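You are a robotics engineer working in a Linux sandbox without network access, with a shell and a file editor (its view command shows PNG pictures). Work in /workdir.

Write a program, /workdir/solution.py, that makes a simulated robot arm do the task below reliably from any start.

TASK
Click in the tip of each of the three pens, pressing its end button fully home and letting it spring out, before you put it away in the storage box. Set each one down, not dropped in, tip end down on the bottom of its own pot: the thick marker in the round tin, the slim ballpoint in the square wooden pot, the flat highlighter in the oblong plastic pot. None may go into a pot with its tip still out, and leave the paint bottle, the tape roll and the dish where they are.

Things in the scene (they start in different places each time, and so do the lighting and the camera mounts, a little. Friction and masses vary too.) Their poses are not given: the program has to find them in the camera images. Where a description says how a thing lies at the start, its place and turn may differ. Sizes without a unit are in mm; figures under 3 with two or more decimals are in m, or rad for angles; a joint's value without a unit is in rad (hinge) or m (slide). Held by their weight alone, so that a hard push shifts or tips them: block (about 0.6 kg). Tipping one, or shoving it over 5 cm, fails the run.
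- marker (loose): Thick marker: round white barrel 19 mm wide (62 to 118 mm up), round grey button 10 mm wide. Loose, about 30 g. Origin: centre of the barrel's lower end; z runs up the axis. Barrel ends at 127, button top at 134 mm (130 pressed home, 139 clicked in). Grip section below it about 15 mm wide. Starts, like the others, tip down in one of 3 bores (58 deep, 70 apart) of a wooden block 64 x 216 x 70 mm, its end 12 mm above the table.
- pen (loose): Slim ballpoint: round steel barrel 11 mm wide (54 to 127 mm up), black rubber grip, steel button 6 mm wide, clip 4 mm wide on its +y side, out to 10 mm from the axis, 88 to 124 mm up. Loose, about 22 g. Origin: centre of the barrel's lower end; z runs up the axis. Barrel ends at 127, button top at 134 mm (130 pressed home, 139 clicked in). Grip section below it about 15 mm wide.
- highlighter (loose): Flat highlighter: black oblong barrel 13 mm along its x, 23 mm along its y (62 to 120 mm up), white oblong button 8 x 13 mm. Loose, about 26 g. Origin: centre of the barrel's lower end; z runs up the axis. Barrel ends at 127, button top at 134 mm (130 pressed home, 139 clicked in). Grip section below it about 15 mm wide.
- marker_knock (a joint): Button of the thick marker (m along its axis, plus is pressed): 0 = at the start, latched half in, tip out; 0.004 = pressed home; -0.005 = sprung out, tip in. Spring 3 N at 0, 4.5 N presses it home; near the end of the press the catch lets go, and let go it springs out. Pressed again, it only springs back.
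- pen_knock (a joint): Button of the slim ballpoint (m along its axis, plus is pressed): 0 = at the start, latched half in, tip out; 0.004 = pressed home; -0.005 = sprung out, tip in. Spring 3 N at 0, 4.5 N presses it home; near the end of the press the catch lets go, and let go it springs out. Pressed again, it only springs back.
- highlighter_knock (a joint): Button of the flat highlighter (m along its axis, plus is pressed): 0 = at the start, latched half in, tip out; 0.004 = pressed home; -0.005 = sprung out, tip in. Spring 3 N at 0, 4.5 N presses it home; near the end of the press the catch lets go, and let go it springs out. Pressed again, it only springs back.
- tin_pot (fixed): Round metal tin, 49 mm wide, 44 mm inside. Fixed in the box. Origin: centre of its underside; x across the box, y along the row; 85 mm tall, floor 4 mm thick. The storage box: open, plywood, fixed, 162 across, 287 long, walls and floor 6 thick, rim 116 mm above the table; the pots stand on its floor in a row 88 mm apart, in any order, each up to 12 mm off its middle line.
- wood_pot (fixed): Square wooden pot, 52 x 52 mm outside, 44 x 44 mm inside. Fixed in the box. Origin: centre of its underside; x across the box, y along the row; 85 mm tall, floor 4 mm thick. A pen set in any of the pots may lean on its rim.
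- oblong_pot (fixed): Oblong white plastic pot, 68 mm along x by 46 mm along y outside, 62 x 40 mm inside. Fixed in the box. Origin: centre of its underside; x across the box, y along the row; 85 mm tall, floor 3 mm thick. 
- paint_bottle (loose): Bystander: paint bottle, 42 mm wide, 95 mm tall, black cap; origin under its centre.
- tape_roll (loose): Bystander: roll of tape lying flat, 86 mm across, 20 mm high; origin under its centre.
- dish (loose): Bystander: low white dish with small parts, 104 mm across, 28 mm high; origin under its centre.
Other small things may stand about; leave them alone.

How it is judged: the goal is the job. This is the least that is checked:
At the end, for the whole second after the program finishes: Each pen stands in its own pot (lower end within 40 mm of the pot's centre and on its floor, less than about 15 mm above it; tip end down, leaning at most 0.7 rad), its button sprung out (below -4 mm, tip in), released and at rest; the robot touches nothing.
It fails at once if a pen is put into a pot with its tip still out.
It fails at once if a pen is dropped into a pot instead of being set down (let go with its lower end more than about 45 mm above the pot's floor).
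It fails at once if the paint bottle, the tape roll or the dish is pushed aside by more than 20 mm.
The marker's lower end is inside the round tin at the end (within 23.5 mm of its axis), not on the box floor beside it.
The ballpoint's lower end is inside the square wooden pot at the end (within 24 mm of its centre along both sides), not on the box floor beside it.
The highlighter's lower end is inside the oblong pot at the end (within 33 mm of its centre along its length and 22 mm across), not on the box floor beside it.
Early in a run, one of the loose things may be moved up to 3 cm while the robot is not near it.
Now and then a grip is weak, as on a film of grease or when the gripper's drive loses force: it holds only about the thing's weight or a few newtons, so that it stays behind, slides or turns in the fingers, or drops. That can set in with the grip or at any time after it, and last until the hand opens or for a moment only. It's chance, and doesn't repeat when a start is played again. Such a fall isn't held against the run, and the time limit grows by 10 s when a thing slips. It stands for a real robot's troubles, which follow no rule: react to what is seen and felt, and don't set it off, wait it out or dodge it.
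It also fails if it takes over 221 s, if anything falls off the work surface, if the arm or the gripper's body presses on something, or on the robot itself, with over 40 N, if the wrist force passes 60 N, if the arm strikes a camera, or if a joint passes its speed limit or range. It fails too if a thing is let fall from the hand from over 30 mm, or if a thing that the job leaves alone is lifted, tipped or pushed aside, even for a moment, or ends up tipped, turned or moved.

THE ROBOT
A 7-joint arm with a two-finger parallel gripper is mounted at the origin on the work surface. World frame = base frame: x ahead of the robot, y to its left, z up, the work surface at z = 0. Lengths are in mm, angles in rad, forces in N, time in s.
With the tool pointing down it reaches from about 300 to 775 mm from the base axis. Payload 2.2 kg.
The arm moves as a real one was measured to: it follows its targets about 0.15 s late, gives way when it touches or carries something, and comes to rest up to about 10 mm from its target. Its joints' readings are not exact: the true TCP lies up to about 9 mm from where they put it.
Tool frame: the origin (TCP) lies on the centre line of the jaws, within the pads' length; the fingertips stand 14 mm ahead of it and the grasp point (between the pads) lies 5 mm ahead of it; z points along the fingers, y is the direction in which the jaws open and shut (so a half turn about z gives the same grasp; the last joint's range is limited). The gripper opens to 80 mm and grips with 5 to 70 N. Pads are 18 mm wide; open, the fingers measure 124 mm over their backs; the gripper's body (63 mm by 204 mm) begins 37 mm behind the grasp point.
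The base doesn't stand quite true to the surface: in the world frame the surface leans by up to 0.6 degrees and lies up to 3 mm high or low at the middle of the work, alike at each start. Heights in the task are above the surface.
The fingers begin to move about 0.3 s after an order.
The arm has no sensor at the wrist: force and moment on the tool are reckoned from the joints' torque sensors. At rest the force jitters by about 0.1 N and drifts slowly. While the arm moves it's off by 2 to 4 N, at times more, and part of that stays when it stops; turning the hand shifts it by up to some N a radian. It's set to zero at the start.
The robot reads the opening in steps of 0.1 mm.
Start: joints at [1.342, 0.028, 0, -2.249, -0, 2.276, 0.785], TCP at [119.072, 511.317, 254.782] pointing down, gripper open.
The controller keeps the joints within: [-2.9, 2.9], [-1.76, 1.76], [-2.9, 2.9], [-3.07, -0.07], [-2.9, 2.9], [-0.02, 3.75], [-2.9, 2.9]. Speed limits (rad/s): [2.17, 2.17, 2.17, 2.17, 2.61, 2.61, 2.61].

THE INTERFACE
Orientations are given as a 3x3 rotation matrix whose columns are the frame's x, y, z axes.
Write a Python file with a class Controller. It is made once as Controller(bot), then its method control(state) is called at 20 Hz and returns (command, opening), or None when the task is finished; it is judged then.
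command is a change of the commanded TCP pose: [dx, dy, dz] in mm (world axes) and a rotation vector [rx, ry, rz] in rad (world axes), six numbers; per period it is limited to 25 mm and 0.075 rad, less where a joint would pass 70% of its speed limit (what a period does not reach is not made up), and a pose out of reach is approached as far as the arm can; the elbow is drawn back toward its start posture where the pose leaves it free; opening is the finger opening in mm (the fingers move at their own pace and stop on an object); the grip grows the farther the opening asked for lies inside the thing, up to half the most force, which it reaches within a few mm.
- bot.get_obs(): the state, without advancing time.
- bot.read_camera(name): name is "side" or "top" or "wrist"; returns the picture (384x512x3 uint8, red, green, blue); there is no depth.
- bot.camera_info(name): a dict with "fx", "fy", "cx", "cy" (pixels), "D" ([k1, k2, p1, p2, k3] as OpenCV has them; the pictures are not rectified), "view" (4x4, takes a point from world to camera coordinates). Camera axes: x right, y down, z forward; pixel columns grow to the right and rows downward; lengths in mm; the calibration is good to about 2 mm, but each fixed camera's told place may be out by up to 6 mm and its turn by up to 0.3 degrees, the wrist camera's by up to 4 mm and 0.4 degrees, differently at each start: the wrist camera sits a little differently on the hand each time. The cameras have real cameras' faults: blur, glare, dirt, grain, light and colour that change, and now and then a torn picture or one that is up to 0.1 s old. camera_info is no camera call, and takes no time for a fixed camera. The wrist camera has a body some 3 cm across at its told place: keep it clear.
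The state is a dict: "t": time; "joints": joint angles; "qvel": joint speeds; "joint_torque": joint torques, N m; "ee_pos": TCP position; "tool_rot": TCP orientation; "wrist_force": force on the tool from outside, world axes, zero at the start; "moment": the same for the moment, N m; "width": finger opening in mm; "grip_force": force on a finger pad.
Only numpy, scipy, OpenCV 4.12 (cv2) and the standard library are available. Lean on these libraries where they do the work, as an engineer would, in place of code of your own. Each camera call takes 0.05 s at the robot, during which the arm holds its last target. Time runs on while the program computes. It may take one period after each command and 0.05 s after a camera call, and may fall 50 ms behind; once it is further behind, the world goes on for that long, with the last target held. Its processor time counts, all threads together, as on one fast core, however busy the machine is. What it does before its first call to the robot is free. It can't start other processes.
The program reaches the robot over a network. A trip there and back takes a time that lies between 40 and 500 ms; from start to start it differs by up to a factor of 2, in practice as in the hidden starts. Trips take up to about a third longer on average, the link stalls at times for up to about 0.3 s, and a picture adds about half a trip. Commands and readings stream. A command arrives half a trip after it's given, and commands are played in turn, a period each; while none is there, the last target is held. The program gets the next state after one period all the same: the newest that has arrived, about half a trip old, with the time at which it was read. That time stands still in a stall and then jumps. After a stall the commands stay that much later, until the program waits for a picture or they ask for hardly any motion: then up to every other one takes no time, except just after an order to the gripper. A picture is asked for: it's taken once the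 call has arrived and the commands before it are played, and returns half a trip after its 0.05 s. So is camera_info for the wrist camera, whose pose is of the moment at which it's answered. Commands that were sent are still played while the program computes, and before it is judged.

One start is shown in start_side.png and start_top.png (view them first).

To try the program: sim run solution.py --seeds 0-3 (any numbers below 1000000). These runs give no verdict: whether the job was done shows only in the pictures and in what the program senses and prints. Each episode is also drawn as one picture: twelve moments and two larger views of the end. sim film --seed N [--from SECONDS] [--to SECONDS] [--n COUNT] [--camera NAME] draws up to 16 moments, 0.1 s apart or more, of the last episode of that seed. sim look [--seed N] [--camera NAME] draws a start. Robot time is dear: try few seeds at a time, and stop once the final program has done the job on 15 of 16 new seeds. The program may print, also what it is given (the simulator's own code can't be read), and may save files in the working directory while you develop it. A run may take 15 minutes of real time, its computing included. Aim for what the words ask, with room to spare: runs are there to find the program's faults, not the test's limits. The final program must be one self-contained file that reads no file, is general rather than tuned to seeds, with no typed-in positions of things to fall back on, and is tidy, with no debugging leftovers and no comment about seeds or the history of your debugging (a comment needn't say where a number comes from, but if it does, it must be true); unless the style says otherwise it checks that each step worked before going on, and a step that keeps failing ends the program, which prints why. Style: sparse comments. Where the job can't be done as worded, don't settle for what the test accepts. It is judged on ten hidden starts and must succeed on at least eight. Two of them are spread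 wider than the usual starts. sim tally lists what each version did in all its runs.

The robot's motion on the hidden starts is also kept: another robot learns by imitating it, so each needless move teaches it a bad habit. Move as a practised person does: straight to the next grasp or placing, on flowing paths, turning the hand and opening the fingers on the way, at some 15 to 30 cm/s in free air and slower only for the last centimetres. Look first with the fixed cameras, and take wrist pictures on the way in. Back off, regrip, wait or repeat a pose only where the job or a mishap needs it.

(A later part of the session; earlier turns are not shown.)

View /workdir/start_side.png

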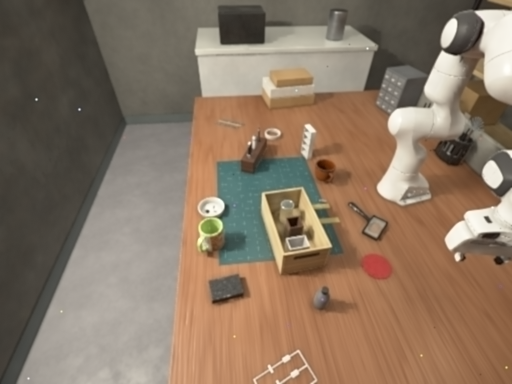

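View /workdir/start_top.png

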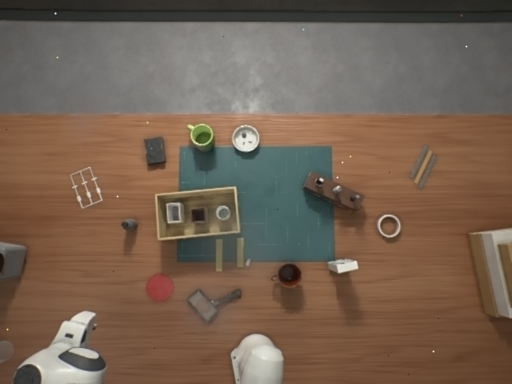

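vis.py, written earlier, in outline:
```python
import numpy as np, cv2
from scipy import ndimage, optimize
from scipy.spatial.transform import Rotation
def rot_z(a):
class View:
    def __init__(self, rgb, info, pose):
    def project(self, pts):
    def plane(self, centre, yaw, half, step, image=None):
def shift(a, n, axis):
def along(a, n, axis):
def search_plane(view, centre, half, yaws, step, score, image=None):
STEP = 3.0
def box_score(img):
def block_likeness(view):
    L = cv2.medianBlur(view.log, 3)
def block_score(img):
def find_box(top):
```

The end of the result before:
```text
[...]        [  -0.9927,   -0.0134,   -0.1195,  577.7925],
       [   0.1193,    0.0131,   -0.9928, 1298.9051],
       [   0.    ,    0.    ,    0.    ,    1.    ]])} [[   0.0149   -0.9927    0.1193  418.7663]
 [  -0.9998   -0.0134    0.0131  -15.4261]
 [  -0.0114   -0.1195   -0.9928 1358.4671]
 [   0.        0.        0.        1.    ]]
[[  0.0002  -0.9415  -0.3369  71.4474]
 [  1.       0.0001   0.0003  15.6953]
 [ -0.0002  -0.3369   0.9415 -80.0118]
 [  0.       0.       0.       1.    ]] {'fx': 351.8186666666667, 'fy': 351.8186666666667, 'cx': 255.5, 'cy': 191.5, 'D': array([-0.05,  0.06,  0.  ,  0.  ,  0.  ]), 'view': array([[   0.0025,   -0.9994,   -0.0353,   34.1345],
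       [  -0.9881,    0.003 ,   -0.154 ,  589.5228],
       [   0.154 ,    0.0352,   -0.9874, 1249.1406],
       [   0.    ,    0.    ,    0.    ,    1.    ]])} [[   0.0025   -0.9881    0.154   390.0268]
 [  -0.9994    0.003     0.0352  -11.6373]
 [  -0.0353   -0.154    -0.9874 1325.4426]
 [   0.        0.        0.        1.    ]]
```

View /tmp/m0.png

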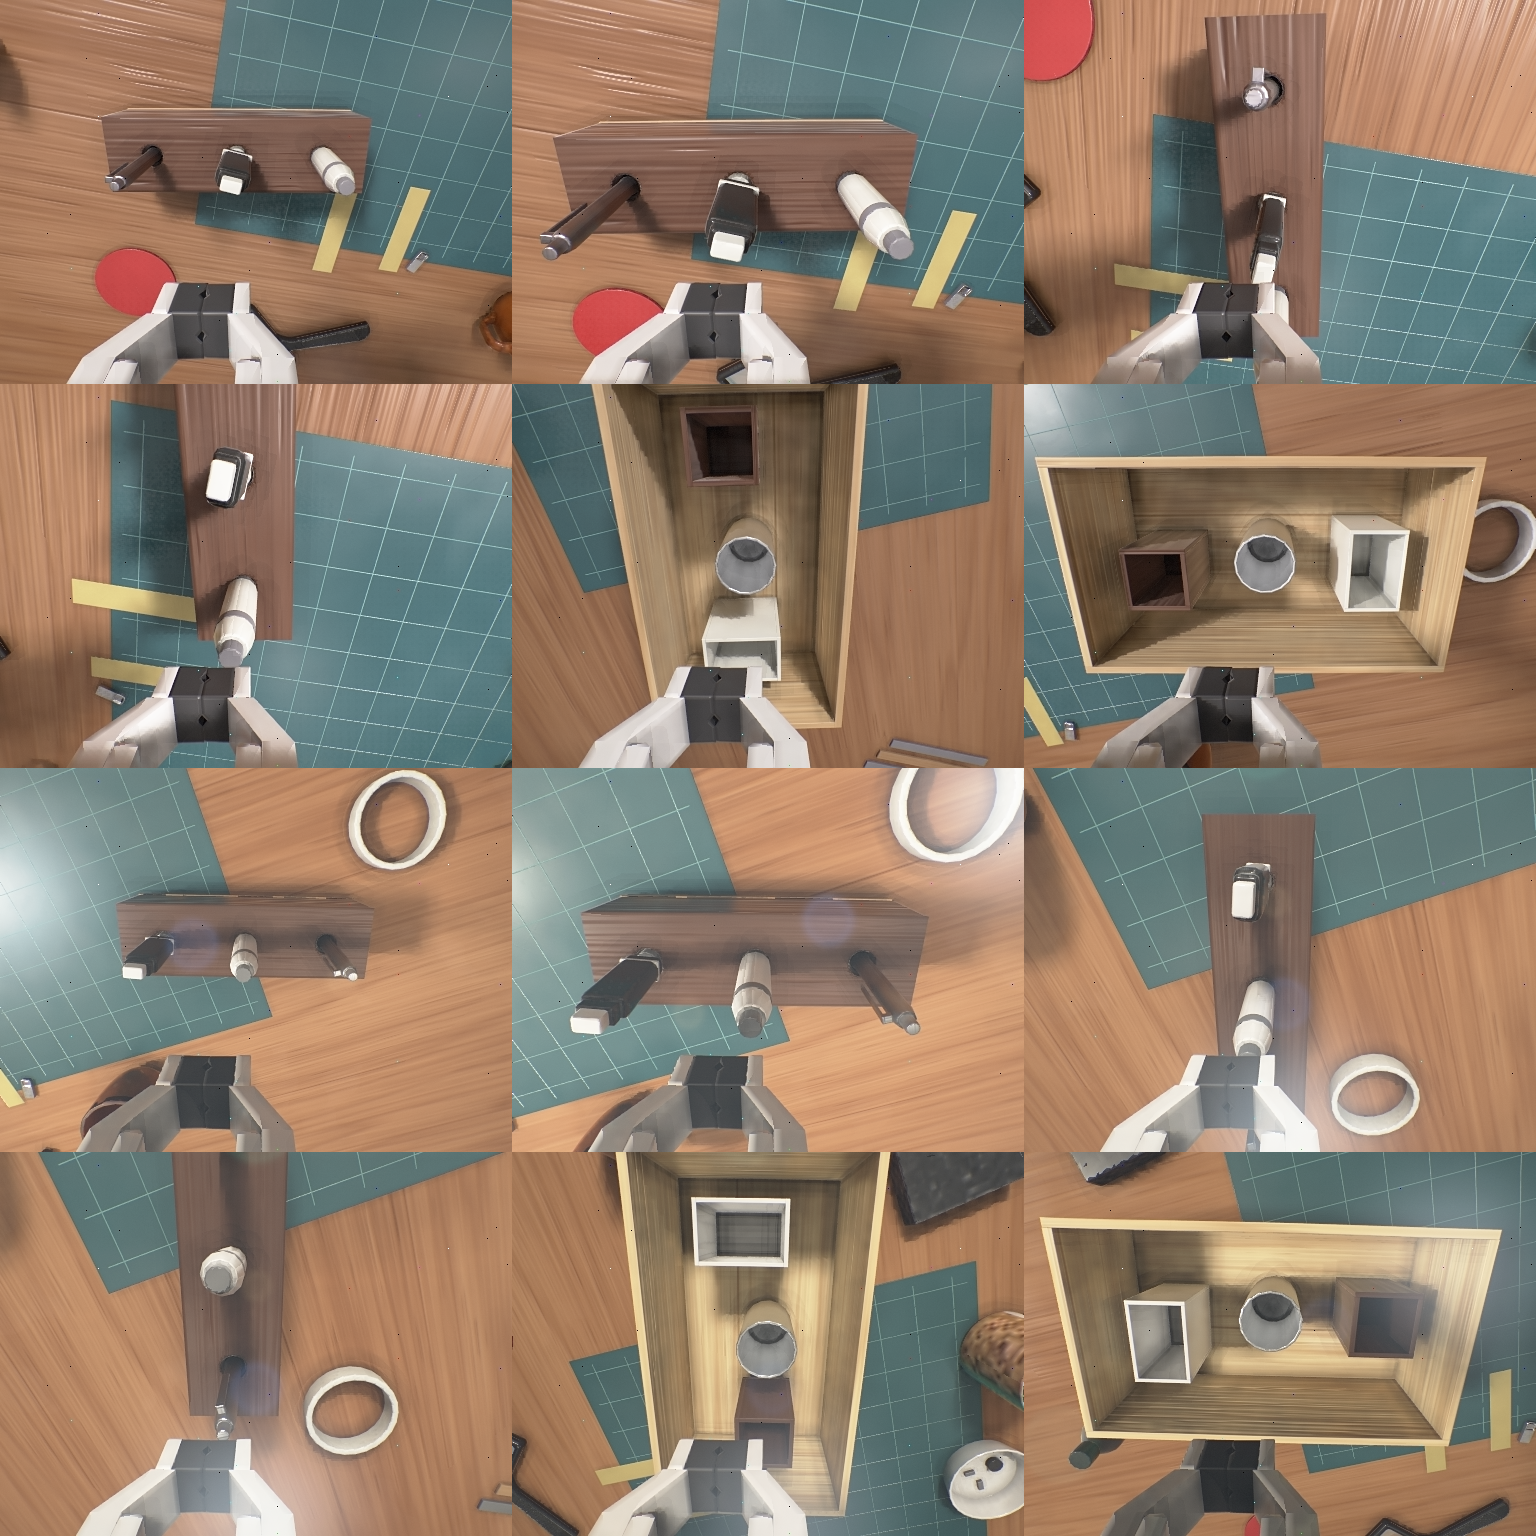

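```bash
cd /workdir; python3 -c "
import cv2,numpy as np,pickle
from scipy.spatial.transform import Rotation as Ro
a=pickle.load(open('data/e1.pkl','rb'));b=pickle.load(open('data/e2.pkl','rb'))
z=lambda im,x,y,w=400,h=150:cv2.resize(im[y:y+h,x:x+w,::-1],None,fx=4,fy=4,interpolation=cv2.INTER_CUBIC)
cv2.imwrite('/tmp/m0.png',np.vstack([z(a['pics'][1][1],20,130),z(b['pics'][1][1],40,140),np.hstack([z(a['pics'][3][1],110,190,200,190),z(b['pics'][3][1],120,190,200,190)])]))
np.set_printoptions(precision=2,suppress=True,linewidth=200)
for st,p in a['log'][45:170:2]:
  print(round(st['t'],2),p.round(1),(st['ee_pos']-p).round(1),st['wrist_force'],round(st['width'],1))
"; python3 -c "import matplotlib; print(matplotlib.__version__)"
```

View /tmp/m0.png

```text
4.36 [412.4 280.3 250.3] [-64.   47.4  -0.9] [-0.   -1.41 -0.66] 0.4
4.42 [421.3 273.3 250.2] [-63.7  45.4  -0.4] [-0.6  -0.51 -1.33] 0.4
4.56 [428.3 267.9 250.1] [-53.6  34.3   1.7] [-0.75 -0.37 -1.88] 0.4
4.66 [433.1 264.1 250. ] [-46.3  27.3   3. ] [-0.49 -1.37 -1.17] 0.4
4.74 [435.6 262.2 250. ] [-39.3  21.4   3.2] [-0.91 -0.36 -1.56] 0.4
4.86 [435.9 261.9 250. ] [-27.7  12.4   2.5] [-0.57 -1.38 -1.18] 0.4
4.95 [435.9 261.9 250. ] [-19.7   6.7   1.9] [-1.19 -1.17 -1.69] 0.4
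5.05 [435.9 261.9 250. ] [-12.8   2.1   1.3] [ 0.62 -0.88 -1.35] 0.4
5.16 [435.9 261.9 250. ] [-7.4 -1.6  1. ] [-0.9  -0.51 -2.35] 0.4
5.24 [435.9 261.9 250. ] [-4.9 -3.3  0.9] [-0.31  0.19 -1.45] 0.4
5.89 [435.9 261.9 248.2] [-4.5 -2.8  2.6] [ 1.02 -1.36 -1.18] 0.4
6.0 [435.9 261.9 236. ] [-4.5 -2.7 14.9] [ 0.99 -1.29 -1.18] 0.4
6.1 [435.9 261.9 217.5] [-4.5 -2.7 33.3] [ 1.04 -1.01 -1.12] 0.4
6.18 [435.9 261.9 199. ] [-4.5 -2.7 51.8] [ 1.03 -0.91 -1.03] 0.4
6.28 [435.9 261.9 186.8] [-4.5 -2.7 64. ] [ 1.08 -1.06 -0.86] 0.4
6.38 [435.9 261.9 185. ] [-4.7 -2.9 64.6] [ 0.89 -0.63 -0.02] 0.4
6.48 [435.9 261.9 185. ] [-4.8 -3.3 56.9] [-0.13 -1.16  1.05] 0.4
6.6 [435.9 261.9 185. ] [-5.4 -3.9 36.1] [ 0.58 -1.16  0.34] 0.4
6.67 [435.9 261.9 185. ] [-5.7 -4.1 19.9] [-0.47 -1.61 -0.69] 0.4
6.8 [435.9 261.9 185. ] [-4.6 -3.4 -0.2] [-0.84 -1.25 -2.8 ] 0.4
7.47 [435.9 261.9 185. ] [-1.3 -1.8 -2.9] [-0.76 -2.7  -1.64] 0.4
7.58 [435.9 261.9 185. ] [-1.3 -1.8 -2.9] [-0.62 -2.81 -1.6 ] 0.4
7.66 [435.9 261.9 185. ] [-1.3 -1.7 -2.9] [-0.55 -2.69 -1.47] 0.4
7.76 [435.9 261.9 185. ] [-1.3 -1.7 -2.9] [-0.58 -2.61 -1.45] 0.4
7.87 [435.9 261.9 185. ] [-1.3 -1.7 -2.9] [-0.4  -2.61 -1.49] 0.4
7.97 [435.9 261.9 185. ] [-1.5 -1.5 -2.9] [-0.06 -2.48 -1.52] 0.4
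8.07 [435.9 261.9 185. ] [-1.8 -1.  -3. ] [-0.63 -2.26 -1.11] 0.4
8.18 [435.9 261.9 185. ] [-1.9 -0.9 -3. ] [ 0.08 -2.68 -2.18] 0.4
8.28 [435.9 261.9 185. ] [-1.9 -0.9 -3.1] [-0.15 -1.18 -1.24] 0.4
8.37 [435.9 261.9 185. ] [-1.8 -1.  -3.1] [-0.26 -1.56 -1.08] 0.4
8.47 [435.9 261.9 185. ] [-1.8 -1.  -3.2] [-0.92 -1.25 -1.75] 0.4
8.57 [435.9 261.9 185. ] [-1.9 -0.9 -3.2] [ 0.81 -0.38 -1.88] 0.4
8.64 [435.9 261.9 185. ] [-2.  -0.8 -3.2] [ 0.39 -1.31 -1.98] 0.4
8.78 [435.9 261.9 185. ] [-1.9 -0.7 -3.2] [ 0.2  -1.31 -2.05] 0.4
8.88 [435.9 261.9 185. ] [-1.9 -0.6 -3.2] [-0.63 -1.66 -0.83] 0.4
8.97 [435.9 261.9 185. ] [-1.9 -0.6 -3.2] [ 1.34 -1.24 -1.36] 0.4
9.07 [435.9 261.9 185. ] [-1.9 -0.5 -3.2] [-0.56 -0.73 -1.35] 0.4
9.18 [435.9 261.9 185. ] [-1.9 -0.4 -3.2] [ 0.07 -1.23 -1.62] 0.4
9.28 [435.9 261.9 185. ] [-1.9 -0.3 -3.2] [-0.5  -1.47 -1.75] 0.4
9.38 [435.9 261.9 185. ] [-1.9 -0.2 -3.2] [-0.49 -1.26 -2.11] 0.4
9.47 [435.9 261.9 185. ] [-1.9 -0.2 -3.2] [-0.13 -1.45 -1.02] 0.4
9.57 [435.9 261.9 185. ] [-1.9 -0.1 -3.1] [ 0.52 -1.13 -2.1 ] 0.4
9.68 [435.9 261.9 185. ] [-1.9 -0.  -3.1] [-0.6  -0.72 -1.44] 0.4
9.78 [435.9 261.9 185. ] [-1.9  0.  -3.1] [-0.54 -0.64 -1.73] 0.4
9.87 [435.9 261.9 185. ] [-1.9  0.1 -3.1] [-0.71 -1.06 -1.71] 0.4
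9.96 [435.9 261.9 185. ] [-1.9  0.1 -3.1] [-0.84 -0.72 -0.46] 0.4
10.06 [435.9 261.9 185. ] [-2.   0.1 -3.1] [-0.62 -0.38 -1.81] 0.4
10.69 [436.3 260.  185. ] [-2.4  2.2 -3.1] [-0.99 -1.36 -1.76] 0.4
10.82 [438.6 247.  185. ] [-4.7 15.2 -3.1] [-1.03 -1.37 -1.71] 0.4
10.92 [442.  227.4 185. ] [-8.1 34.7 -3.1] [-1.06 -1.35 -1.7 ] 0.4
10.99 [445.5 207.9 185. ] [-11.5  54.3  -3.1] [-1.01 -1.29 -1.73] 0.4
11.08 [447.8 194.9 185. ] [-13.8  67.2  -3.1] [-0.86 -0.93 -1.83] 0.4
11.22 [448.1 193.  185. ] [-12.   65.4  -3.1] [-1.47  0.15 -0.76] 0.4
11.31 [448.1 193.  185. ] [-7.6 53.7 -3.9] [-0.55  1.68 -1.55] 0.4
11.43 [448.1 193.  185. ] [-1.  29.5 -5. ] [ 0.05 -0.09 -2.42] 0.4
11.52 [448.1 193.  185. ] [ 1.9 14.3 -4.7] [-0.11 -0.41 -1.91] 0.4
11.62 [448.1 193.  185. ] [ 3.1  2.9 -4. ] [ 0.23 -1.   -1.51] 0.4
12.31 [448.1 192.7 185. ] [ 1.4  0.9 -2.8] [ 0.21 -0.09 -2.28] 0.4
12.41 [448.6 190.2 185.4] [ 0.9  3.4 -3.1] [ 0.15 -0.16 -2.22] 0.4
12.51 [449.4 185.3 186. ] [ 0.1  8.2 -3.8] [ 0.05 -0.04 -2.29] 0.4
12.61 [450.6 178.3 187. ] [-1.1 15.3 -4.7] [ 0.15 -0.01 -2.34] 0.4
12.69 [452.1 169.3 188.2] [-2.6 24.3 -5.9] [ 0.06 -0.08 -2.26] 0.4
12.81 [454.  158.3 189.7] [-4.5 35.2 -7.5] [-0.22  0.25 -1.77] 0.4
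Traceback (most recent call last):
  File "<string>", line 1, in <module>
    import matplotlib; print(matplotlib.__version__)
    ^^^^^^^^^^^^^^^^^
ModuleNotFoundError: No module named 'matplotlib'
```

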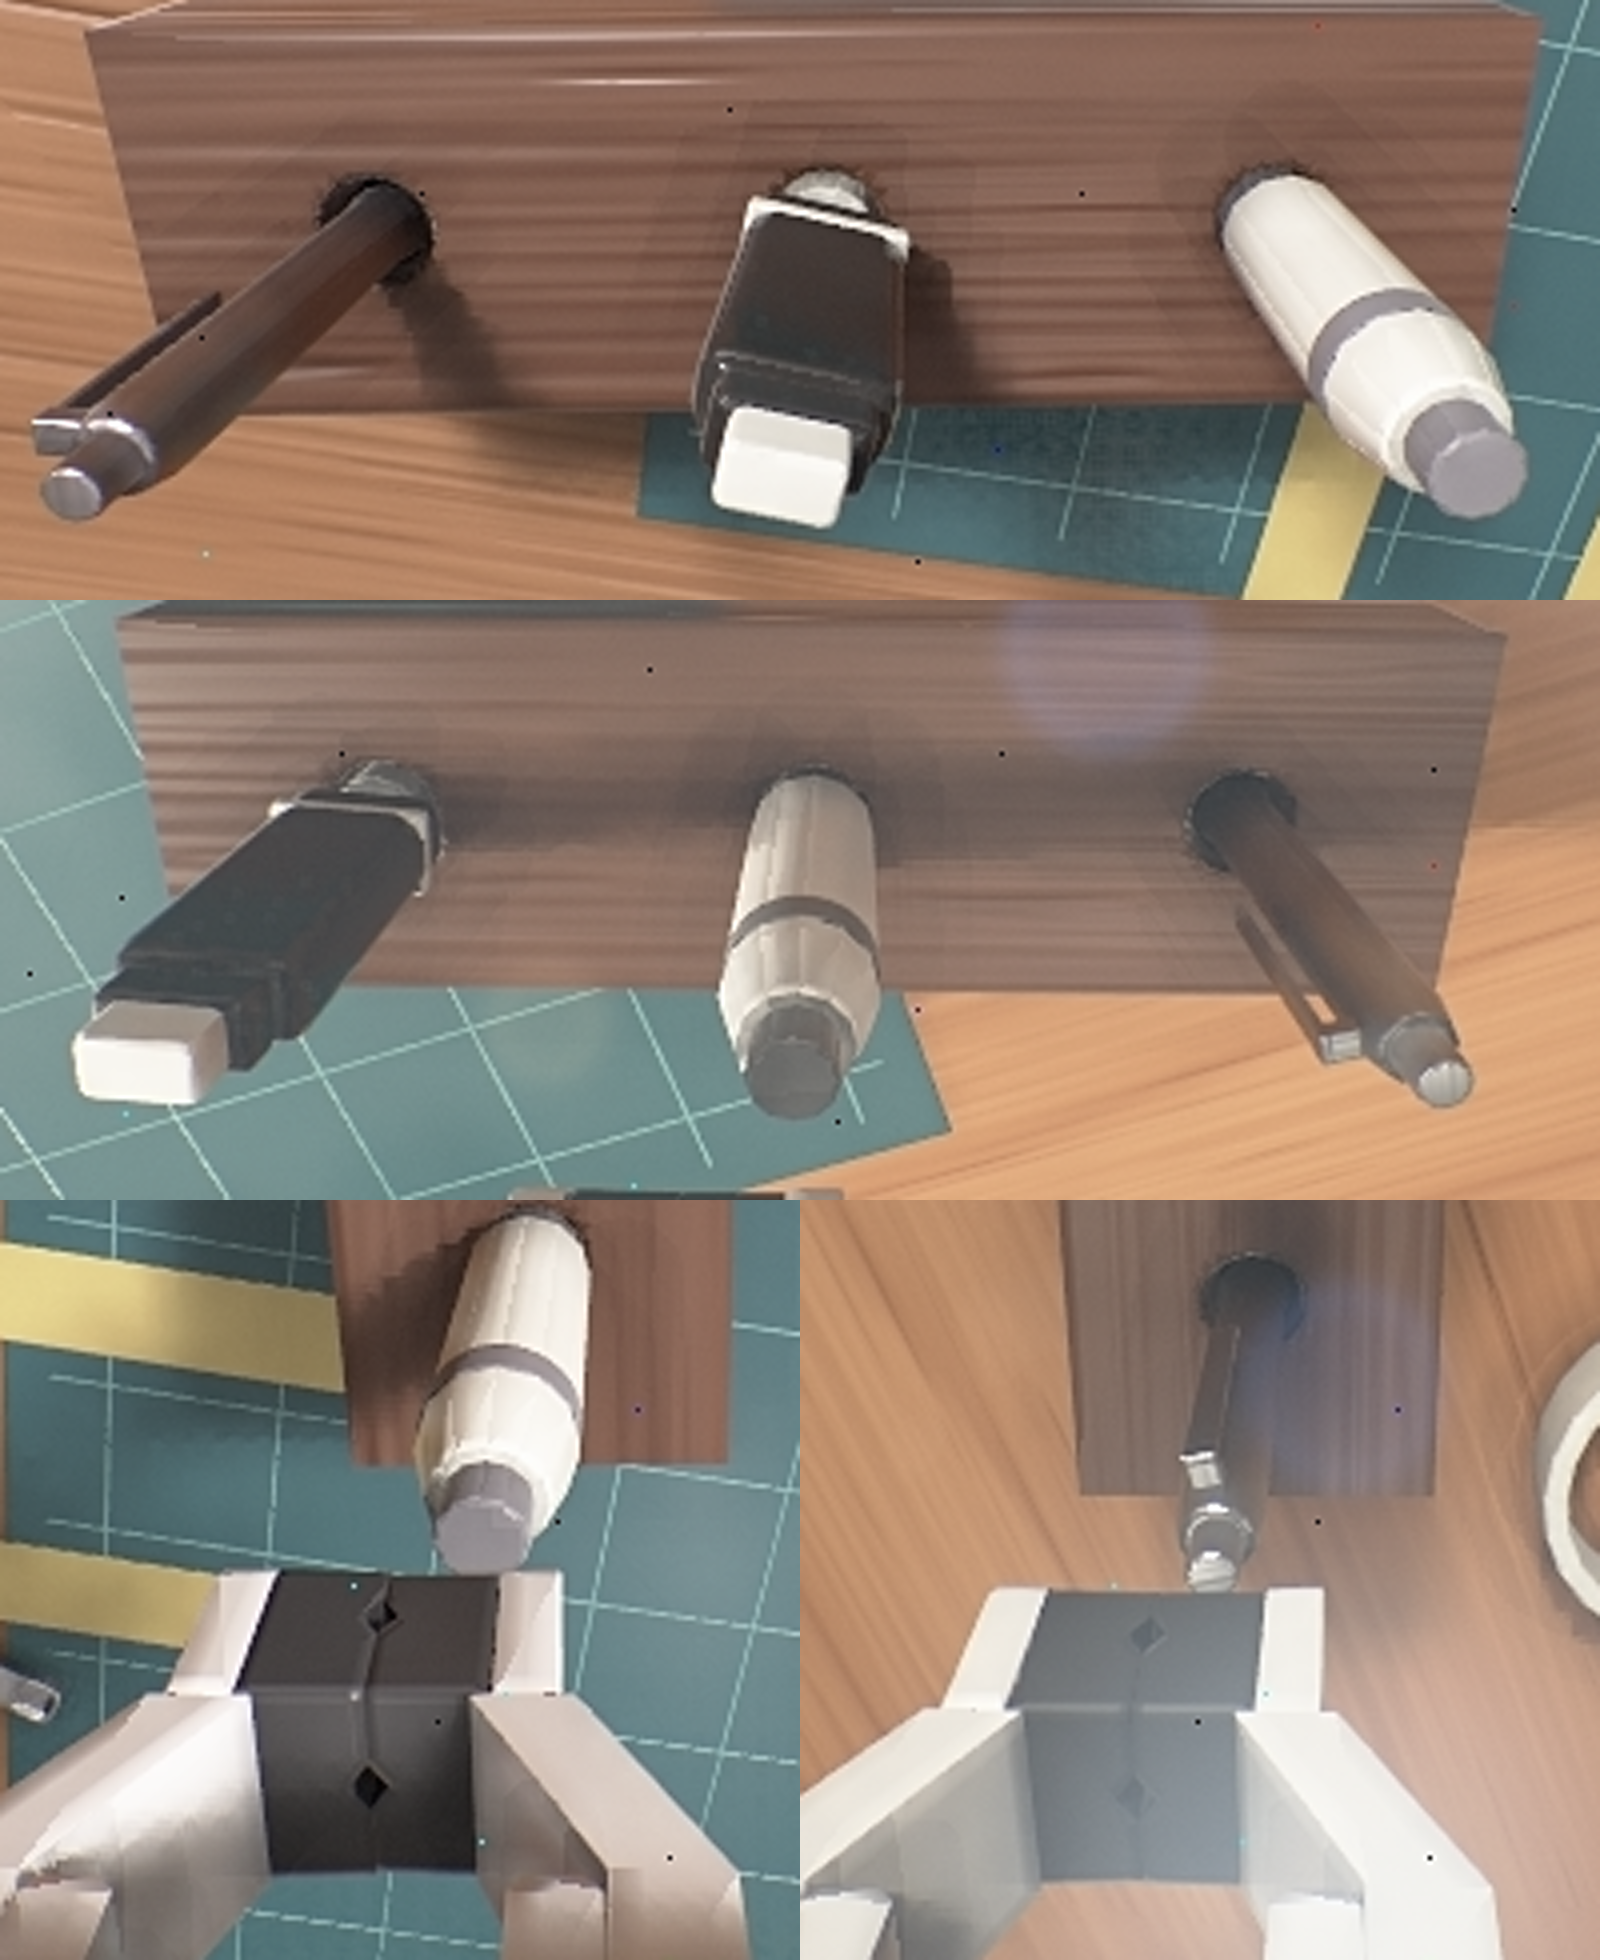

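```bash
cd /workdir; cat > kin.py <<'E'
import numpy as np
DH = [(0, 333, 0), (0, 0, -1), (0, 316, 1), (82.5, 0, 1), (-82.5, 384, -1), (0, 0, 1), (88, 0, 1)]
def fk(q,L=210.4):
    T=np.eye(4); ax=[]
    for (a,d,k),t in zip(DH,q):
        ca,sa=np.cos(k*np.pi/2),np.sin(k*np.pi/2); c,s=np.cos(t),np.sin(t)
        T=T@np.array([[c,-s,0,a],[s*ca,c*ca,-sa,-sa*d],[s*sa,c*sa,ca,ca*d],[0,0,0,1]]); ax.append((T[:3,2].copy(),T[:3,3].copy()))
    p=T[:3,3]+L*T[:3,2]
    return p,T[:3,:3],np.array([np.r_[np.cross(z,p-o),z] for z,o in ax]).T
E
cat > t3.py <<'E'
import pickle;from kin import *;from vis import *
np.set_printoptions(precision=3,suppress=True,linewidth=200)
down=lambda y:rot_z(y)@np.diag([1.,-1,-1])
for f in ('e1','e2'):
  d=pickle.load(open(f'data/{f}.pkl','rb')); ky=d['block'][1];by=d['box'][1]
  qp=d['obs']['joints']; print(fk(qp)[0],d['obs']['ee_pos'])
  for (tag,_,o),y in zip(d['pics'],(ky,ky,ky+np.pi/2,ky+np.pi/2,by+np.pi/2,by)):
    p=[p for st,p in d['log'] if st['t']<o['t']-.2][-1]
    e=np.r_[o['ee_pos']-p,Rotation.from_matrix(o['tool_rot']@down(y).T).as_rotvec()]
    J=fk(o['joints'])[2]; dq=np.linalg.solve(np.delete(J,2,1),e)
    print(tag,'q',o['joints'],'moved',o['joints']-qp,'err',np.insert(dq,2,0)*1000); qp=o['joints']
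E
python3 t3.py
```

```text
[118.824 510.275 249.247] [118.827 510.285 254.047]
a q [ 0.768 -0.024 -0.226 -2.322 -0.012  2.292  1.147] moved [-0.574 -0.051 -0.226 -0.07  -0.012  0.016  0.362] err [  1.009 -13.243   0.    -11.59   -8.518  -8.047  -7.212]
b q [ 0.703  0.116 -0.16  -2.353  0.005  2.449  1.147] moved [-0.065  0.14   0.066 -0.031  0.016  0.157 -0.   ] err [  1.645   7.354   0.      5.492 -22.428 -16.113  14.569]
c q [ 0.56   0.116 -0.017 -2.351  0.005  2.449 -0.403] moved [-0.143 -0.     0.143  0.001 -0.    -0.    -1.55 ] err [  2.247   8.705   0.      6.95    1.987 -16.239  17.931]
d q [ 0.462  0.073 -0.054 -2.407  0.005  2.456 -0.54 ] moved [-0.099 -0.043 -0.038 -0.056 -0.     0.007 -0.137] err [  0.185  18.206   0.     21.937   0.036 -27.482  16.368]
e q [-0.285  0.24  -0.22  -1.988  0.059  2.24  -1.092] moved [-0.747  0.167 -0.166  0.419  0.054 -0.216 -0.552] err [  5.155 -15.205   0.    -26.944 -10.436  30.89   19.579]
f q [-0.323  0.24  -0.182 -1.987  0.059  2.24   0.457] moved [-0.038  0.     0.038  0.001 -0.    -0.     1.55 ] err [  3.512 -13.306   0.    -26.011   2.305  30.372 -10.234]
[118.829 510.264 249.236] [118.831 510.274 254.036]
a q [-0.237  0.073 -0.358 -2.217  0.021  2.306  0.495] moved [-1.579  0.047 -0.358  0.035  0.021  0.029 -0.29 ] err [  5.063 -15.05    0.    -25.672 -20.757  31.762  21.948]
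b q [-0.348  0.203 -0.245 -2.236  0.054  2.414  0.48 ] moved [-0.111  0.129  0.113 -0.019  0.034  0.108 -0.016] err [  4.169   5.118   0.      1.87  -18.046 -14.606  27.559]
c q [-0.577  0.201 -0.015 -2.232  0.02   2.414 -1.057] moved [-0.23  -0.002  0.231  0.004 -0.034  0.    -1.536] err [  4.196   9.226   0.      6.19   15.67  -15.64   13.679]
d q [-0.679  0.237 -0.036 -2.171  0.02   2.414 -1.182] moved [-0.101  0.036 -0.021  0.061 -0.    -0.    -0.125] err [  1.889 -13.674   0.    -19.705   6.434  12.147  13.56 ]
e q [ 0.305  0.321  0.195 -1.87  -0.07   2.204 -0.001] moved [ 0.984  0.084  0.231  0.301 -0.09  -0.21   1.181] err [ -2.284 -14.242   0.    -26.693   7.553  32.61  -13.529]
f q [ 0.52   0.321 -0.037 -1.865  0.001  2.201  1.516] moved [ 0.215 -0.    -0.232  0.005  0.071 -0.003  1.517] err [  0.425  -8.674   0.    -21.244 -14.232  28.135  -7.149]
```

```bash
cd /workdir; sed -i 's/L=210.4/L=205.6/' kin.py; cat > t3.py <<'E'
import pickle;from kin import *;from vis import *
np.set_printoptions(precision=2,suppress=True,linewidth=200)
down=lambda y:rot_z(y)@np.diag([1.,-1,-1])
for f in ('e1','e2'):
  d=pickle.load(open(f'data/{f}.pkl','rb')); ky=d['block'][1];by=d['box'][1]
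  qp=d['obs']['joints']
  for (tag,_,o),y in zip(d['pics'],(ky,ky,ky+np.pi/2,ky+np.pi/2,by+np.pi/2,by)):
    p=[p for st,p in d['log'] if st['t']<o['t']-.2][-1]
    e=np.r_[(o['ee_pos']-p)/1000,Rotation.from_matrix(o['tool_rot']@down(y).T).as_rotvec()]
    J=fk(o['joints'])[2]; J[:3]/=1000; dq=np.linalg.pinv(J)@e
    K=np.diag([40,30,50,25,35,25,10])+J.T@np.diag([750,750,750,15,15,15])@J
    print(tag,'moved',o['joints']-qp,'tau',-K@dq); qp=o['joints']
E
python3 t3.py
```

```text
a moved [-0.57 -0.05 -0.23 -0.07 -0.01  0.02  0.36] tau [-0.19  0.28 -0.21  1.7   0.48  1.06  0.28]
b moved [-0.07  0.14  0.07 -0.03  0.02  0.16 -0.  ] tau [ 0.1  -1.84  0.36  1.67  1.01  1.16 -0.08]
c moved [-0.14 -0.    0.14  0.   -0.   -0.   -1.55] tau [-0.31 -1.87 -0.25  1.55 -0.34  1.12 -0.44]
d moved [-0.1  -0.04 -0.04 -0.06 -0.    0.01 -0.14] tau [ 0.22 -1.73  0.27  0.08 -0.18  0.97 -0.41]
e moved [-0.75  0.17 -0.17  0.42  0.05 -0.22 -0.55] tau [-0.76  0.46 -0.38  1.13  0.21 -0.65 -0.33]
f moved [-0.04  0.    0.04  0.   -0.   -0.    1.55] tau [-1.04  0.12 -1.15  1.3  -0.14 -0.59  0.26]
a moved [-1.58  0.05 -0.36  0.03  0.02  0.03 -0.29] tau [-0.47  0.31 -0.3   1.23  0.74 -0.69 -0.27]
b moved [-0.11  0.13  0.11 -0.02  0.03  0.11 -0.02] tau [-0.49 -2.01 -0.1   2.19  0.58  1.31 -0.41]
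c moved [-0.23 -0.    0.23  0.   -0.03  0.   -1.54] tau [-1.15 -2.32 -1.33  1.93 -1.04  1.23 -0.46]
d moved [-0.1   0.04 -0.02  0.06 -0.   -0.   -0.13] tau [-0.45  0.37 -0.44  1.49 -0.53  0.18 -0.39]
e moved [ 0.98  0.08  0.23  0.3  -0.09 -0.21  1.18] tau [-0.03  0.47 -0.39  0.91 -0.22 -0.83  0.25]
f moved [ 0.21 -0.   -0.23  0.01  0.07 -0.    1.52] tau [ 0.38 -0.33  0.6   1.11  0.87 -0.66  0.31]
```

```bash
cd /workdir; cat > t4.py <<'E'
import pickle;from vis import *
rows=[]
for f in ('p0','e1','e2'):
  d=pickle.load(open(f'data/{f}.pkl','rb')); o=d['obs'];T=np.eye(4);T[:3,:3]=o['tool_rot'];T[:3,3]=o['ee_pos']
  M=np.linalg.inv(T)@np.linalg.inv(d['wrist'][1]['view']); v=View(*d['wrist'],M); print(o['width'])
  im=cv2.resize(d['wrist'][0][...,::-1],None,fx=5,fy=5,interpolation=cv2.INTER_CUBIC)
  for s in (1,-1):
    P=np.array([[x,s*y,z] for x in (8.8,-8.8) for y in (40.2,48.5) for z in (-4,14)])
    for u in v.project(P): cv2.circle(im,tuple(((u+.5)*5-.5).round().astype(int)),3,(0,255,0),-1)
  rows.append(np.hstack([im[1300:1900,0:650],im[1300:1900,1500:2350]]))
cv2.imwrite('/tmp/m0.png',np.vstack(rows))
E
python3 t4.py
```

View /tmp/m0.png

```text
80.496
80.496
80.496
```

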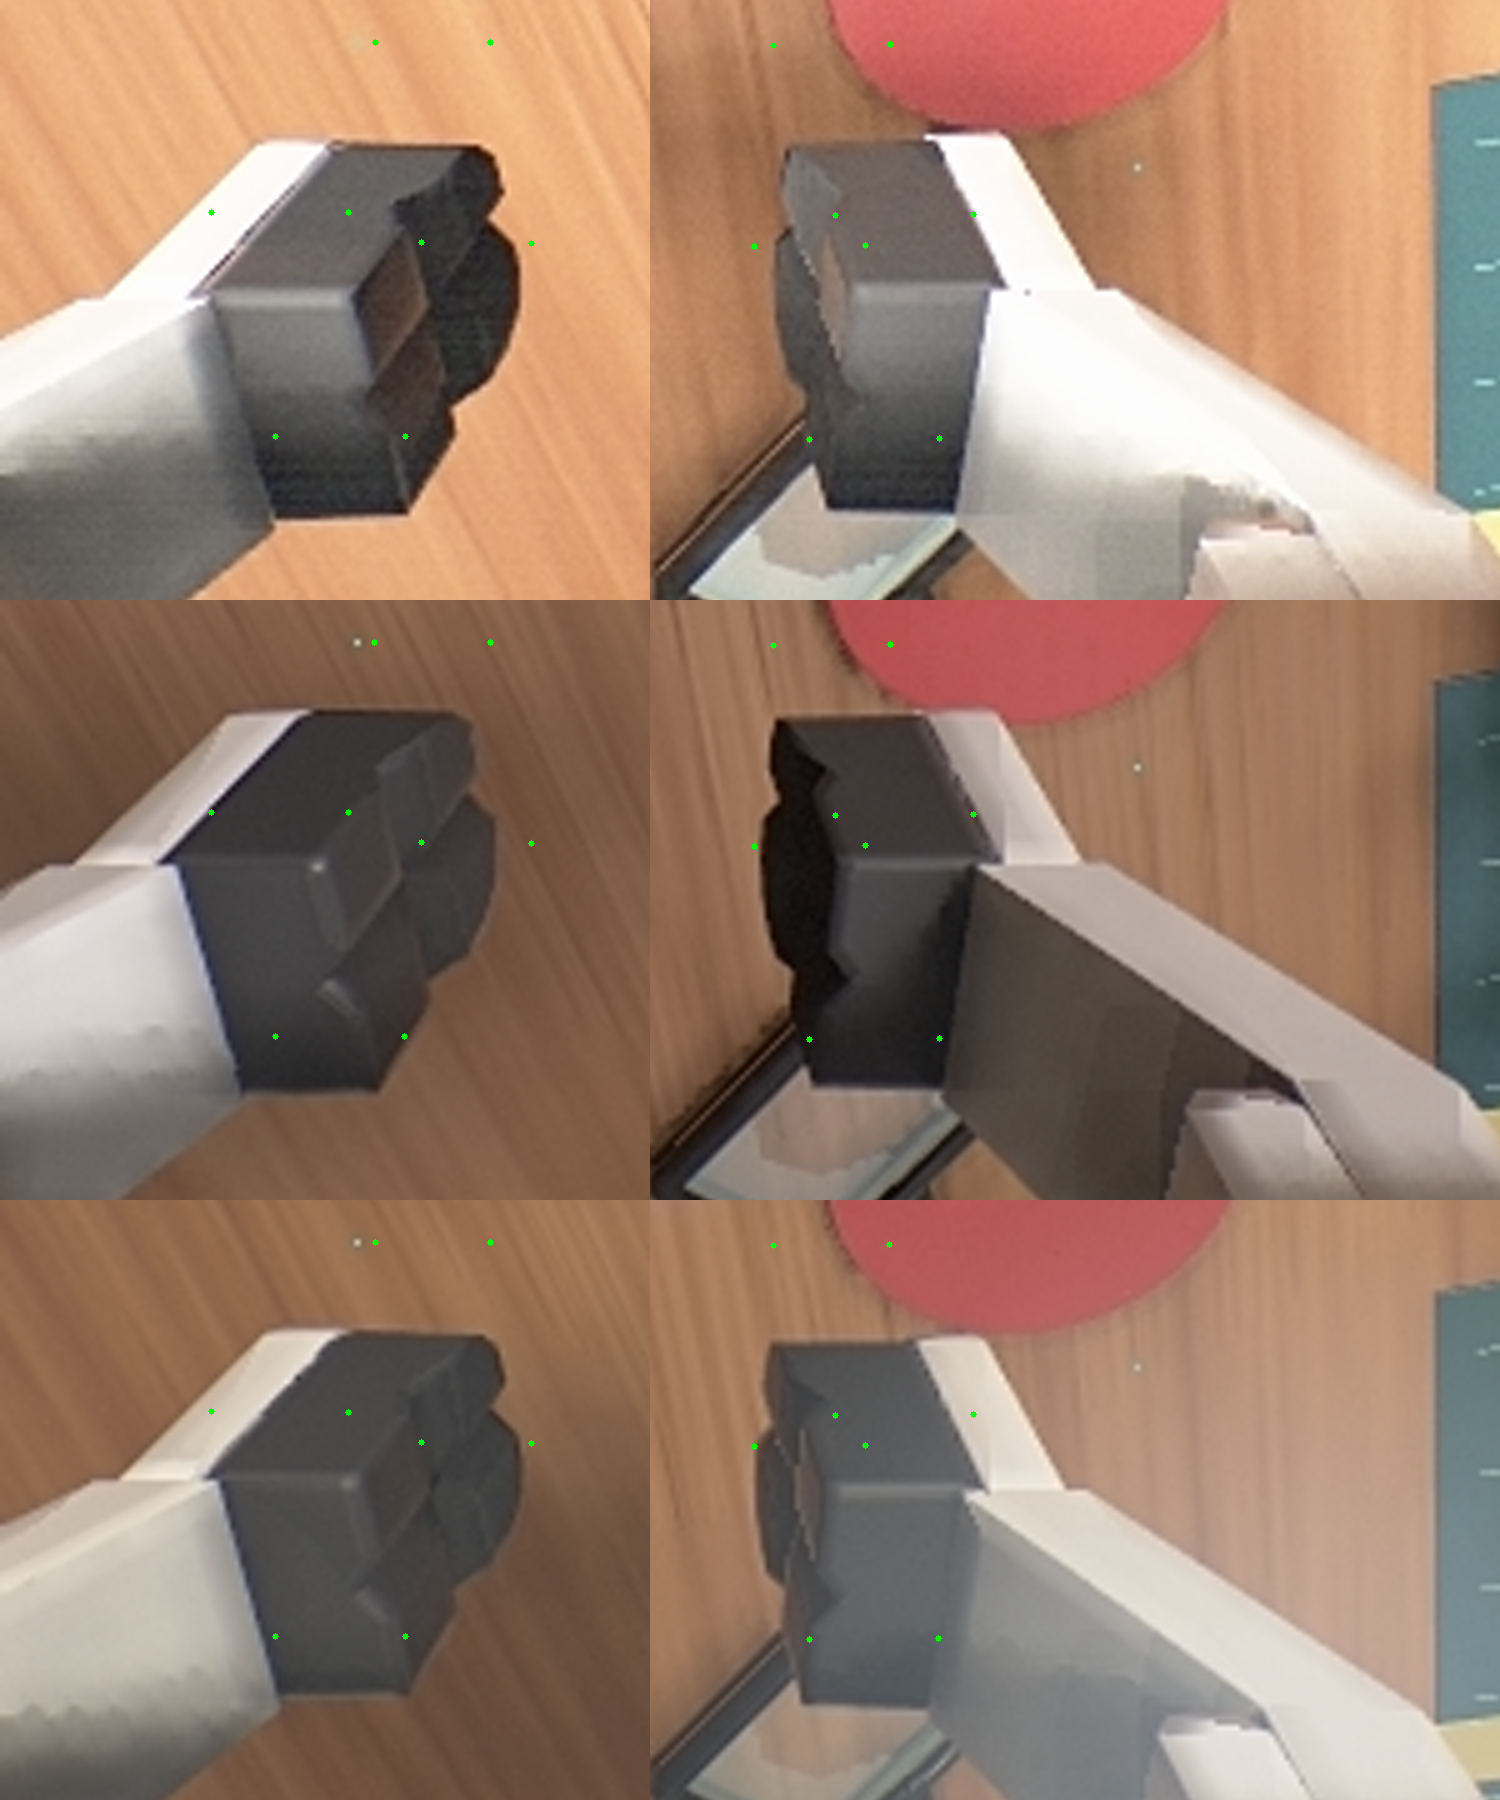

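```bash
cd /workdir; cat > t5.py <<'E'
import pickle;from vis import *
np.set_printoptions(precision=2,suppress=True,linewidth=200)
d=pickle.load(open(f'data/p0.pkl','rb')); o=d['obs'];T=np.eye(4);T[:3,:3]=o['tool_rot'];T[:3,3]=o['ee_pos']
M=np.linalg.inv(T)@np.linalg.inv(d['wrist'][1]['view']); v=View(*d['wrist'],M)
px=lambda x,y:np.array([(x if x<650 else x-650+1500)+.5,y+1300+.5])/5-.5
h=40.03
P=np.array([[8.8,-h,-4],[8.8,h,-4],[-8.8,-h,-4],[-8.8,h,-4]]); U=np.array([px(352,292),px(850,288),px(408,513),px(828,510)])
r=optimize.least_squares(lambda t:(v.project(P-t)-U).ravel(),np.zeros(3)); print(r.x,r.fun)
for x,y,X in [(260,140,8.8),(332,143,8.8),(470,147,8.8),(103,298,8.8),(200,293,8.8),(1003,132,8.8),(928,135,8.8),(795,145,8.8),(1095,288,8.8),(1005,288,8.8),(1115,291,10.4),(1470,510,10.4),(75,301,10.4),(0,338,10.4),(275,520,-8.8),(958,513,-8.8),(215,300,8.8),(990,292,8.8),(180,598,-10.4),(1030,598,-10.4),(275,530,-10.4),(958,528,-10.4),(1310,515,10.4),(0,440,10.4),(521,290,-8.8),(776,300,-8.8),(455,430,-8.8)]:
    q=optimize.least_squares(lambda a:v.project(np.r_[X,a]-r.x)-px(x,y),[0,0]).x; print(x,y,X,round(abs(q[0])-h,1),q[1].round(1))
E
python3 t5.py
```

```text
[ 3.33 -0.85  2.66] [-0.03 -0.82  0.47  0.6   0.09 -0.37 -0.55  0.61]
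260 140 8.8 14.1 9.9
332 143 8.8 9.0 9.6
470 147 8.8 -0.6 9.2
103 298 8.8 14.2 -4.8
200 293 8.8 8.8 -4.4
1003 132 8.8 14.2 11.1
928 135 8.8 8.9 10.8
795 145 8.8 -0.4 9.8
1095 288 8.8 14.5 -3.9
1005 288 8.8 9.1 -3.8
1115 291 10.4 14.6 -5.9
1470 510 10.4 25.7 -20.7
75 301 10.4 13.9 -6.8
0 338 10.4 16.0 -9.6
275 520 -8.8 8.0 -4.6
958 513 -8.8 8.4 -4.0
215 300 8.8 7.5 -5.0
990 292 8.8 8.1 -4.2
180 598 -10.4 11.6 -8.7
1030 598 -10.4 11.5 -8.7
275 530 -10.4 8.8 -4.0
958 528 -10.4 8.7 -3.8
1310 515 10.4 17.7 -21.0
0 440 10.4 10.6 -16.5
521 290 -8.8 1.8 15.4
776 300 -8.8 0.8 14.7
455 430 -8.8 0.2 2.4
```

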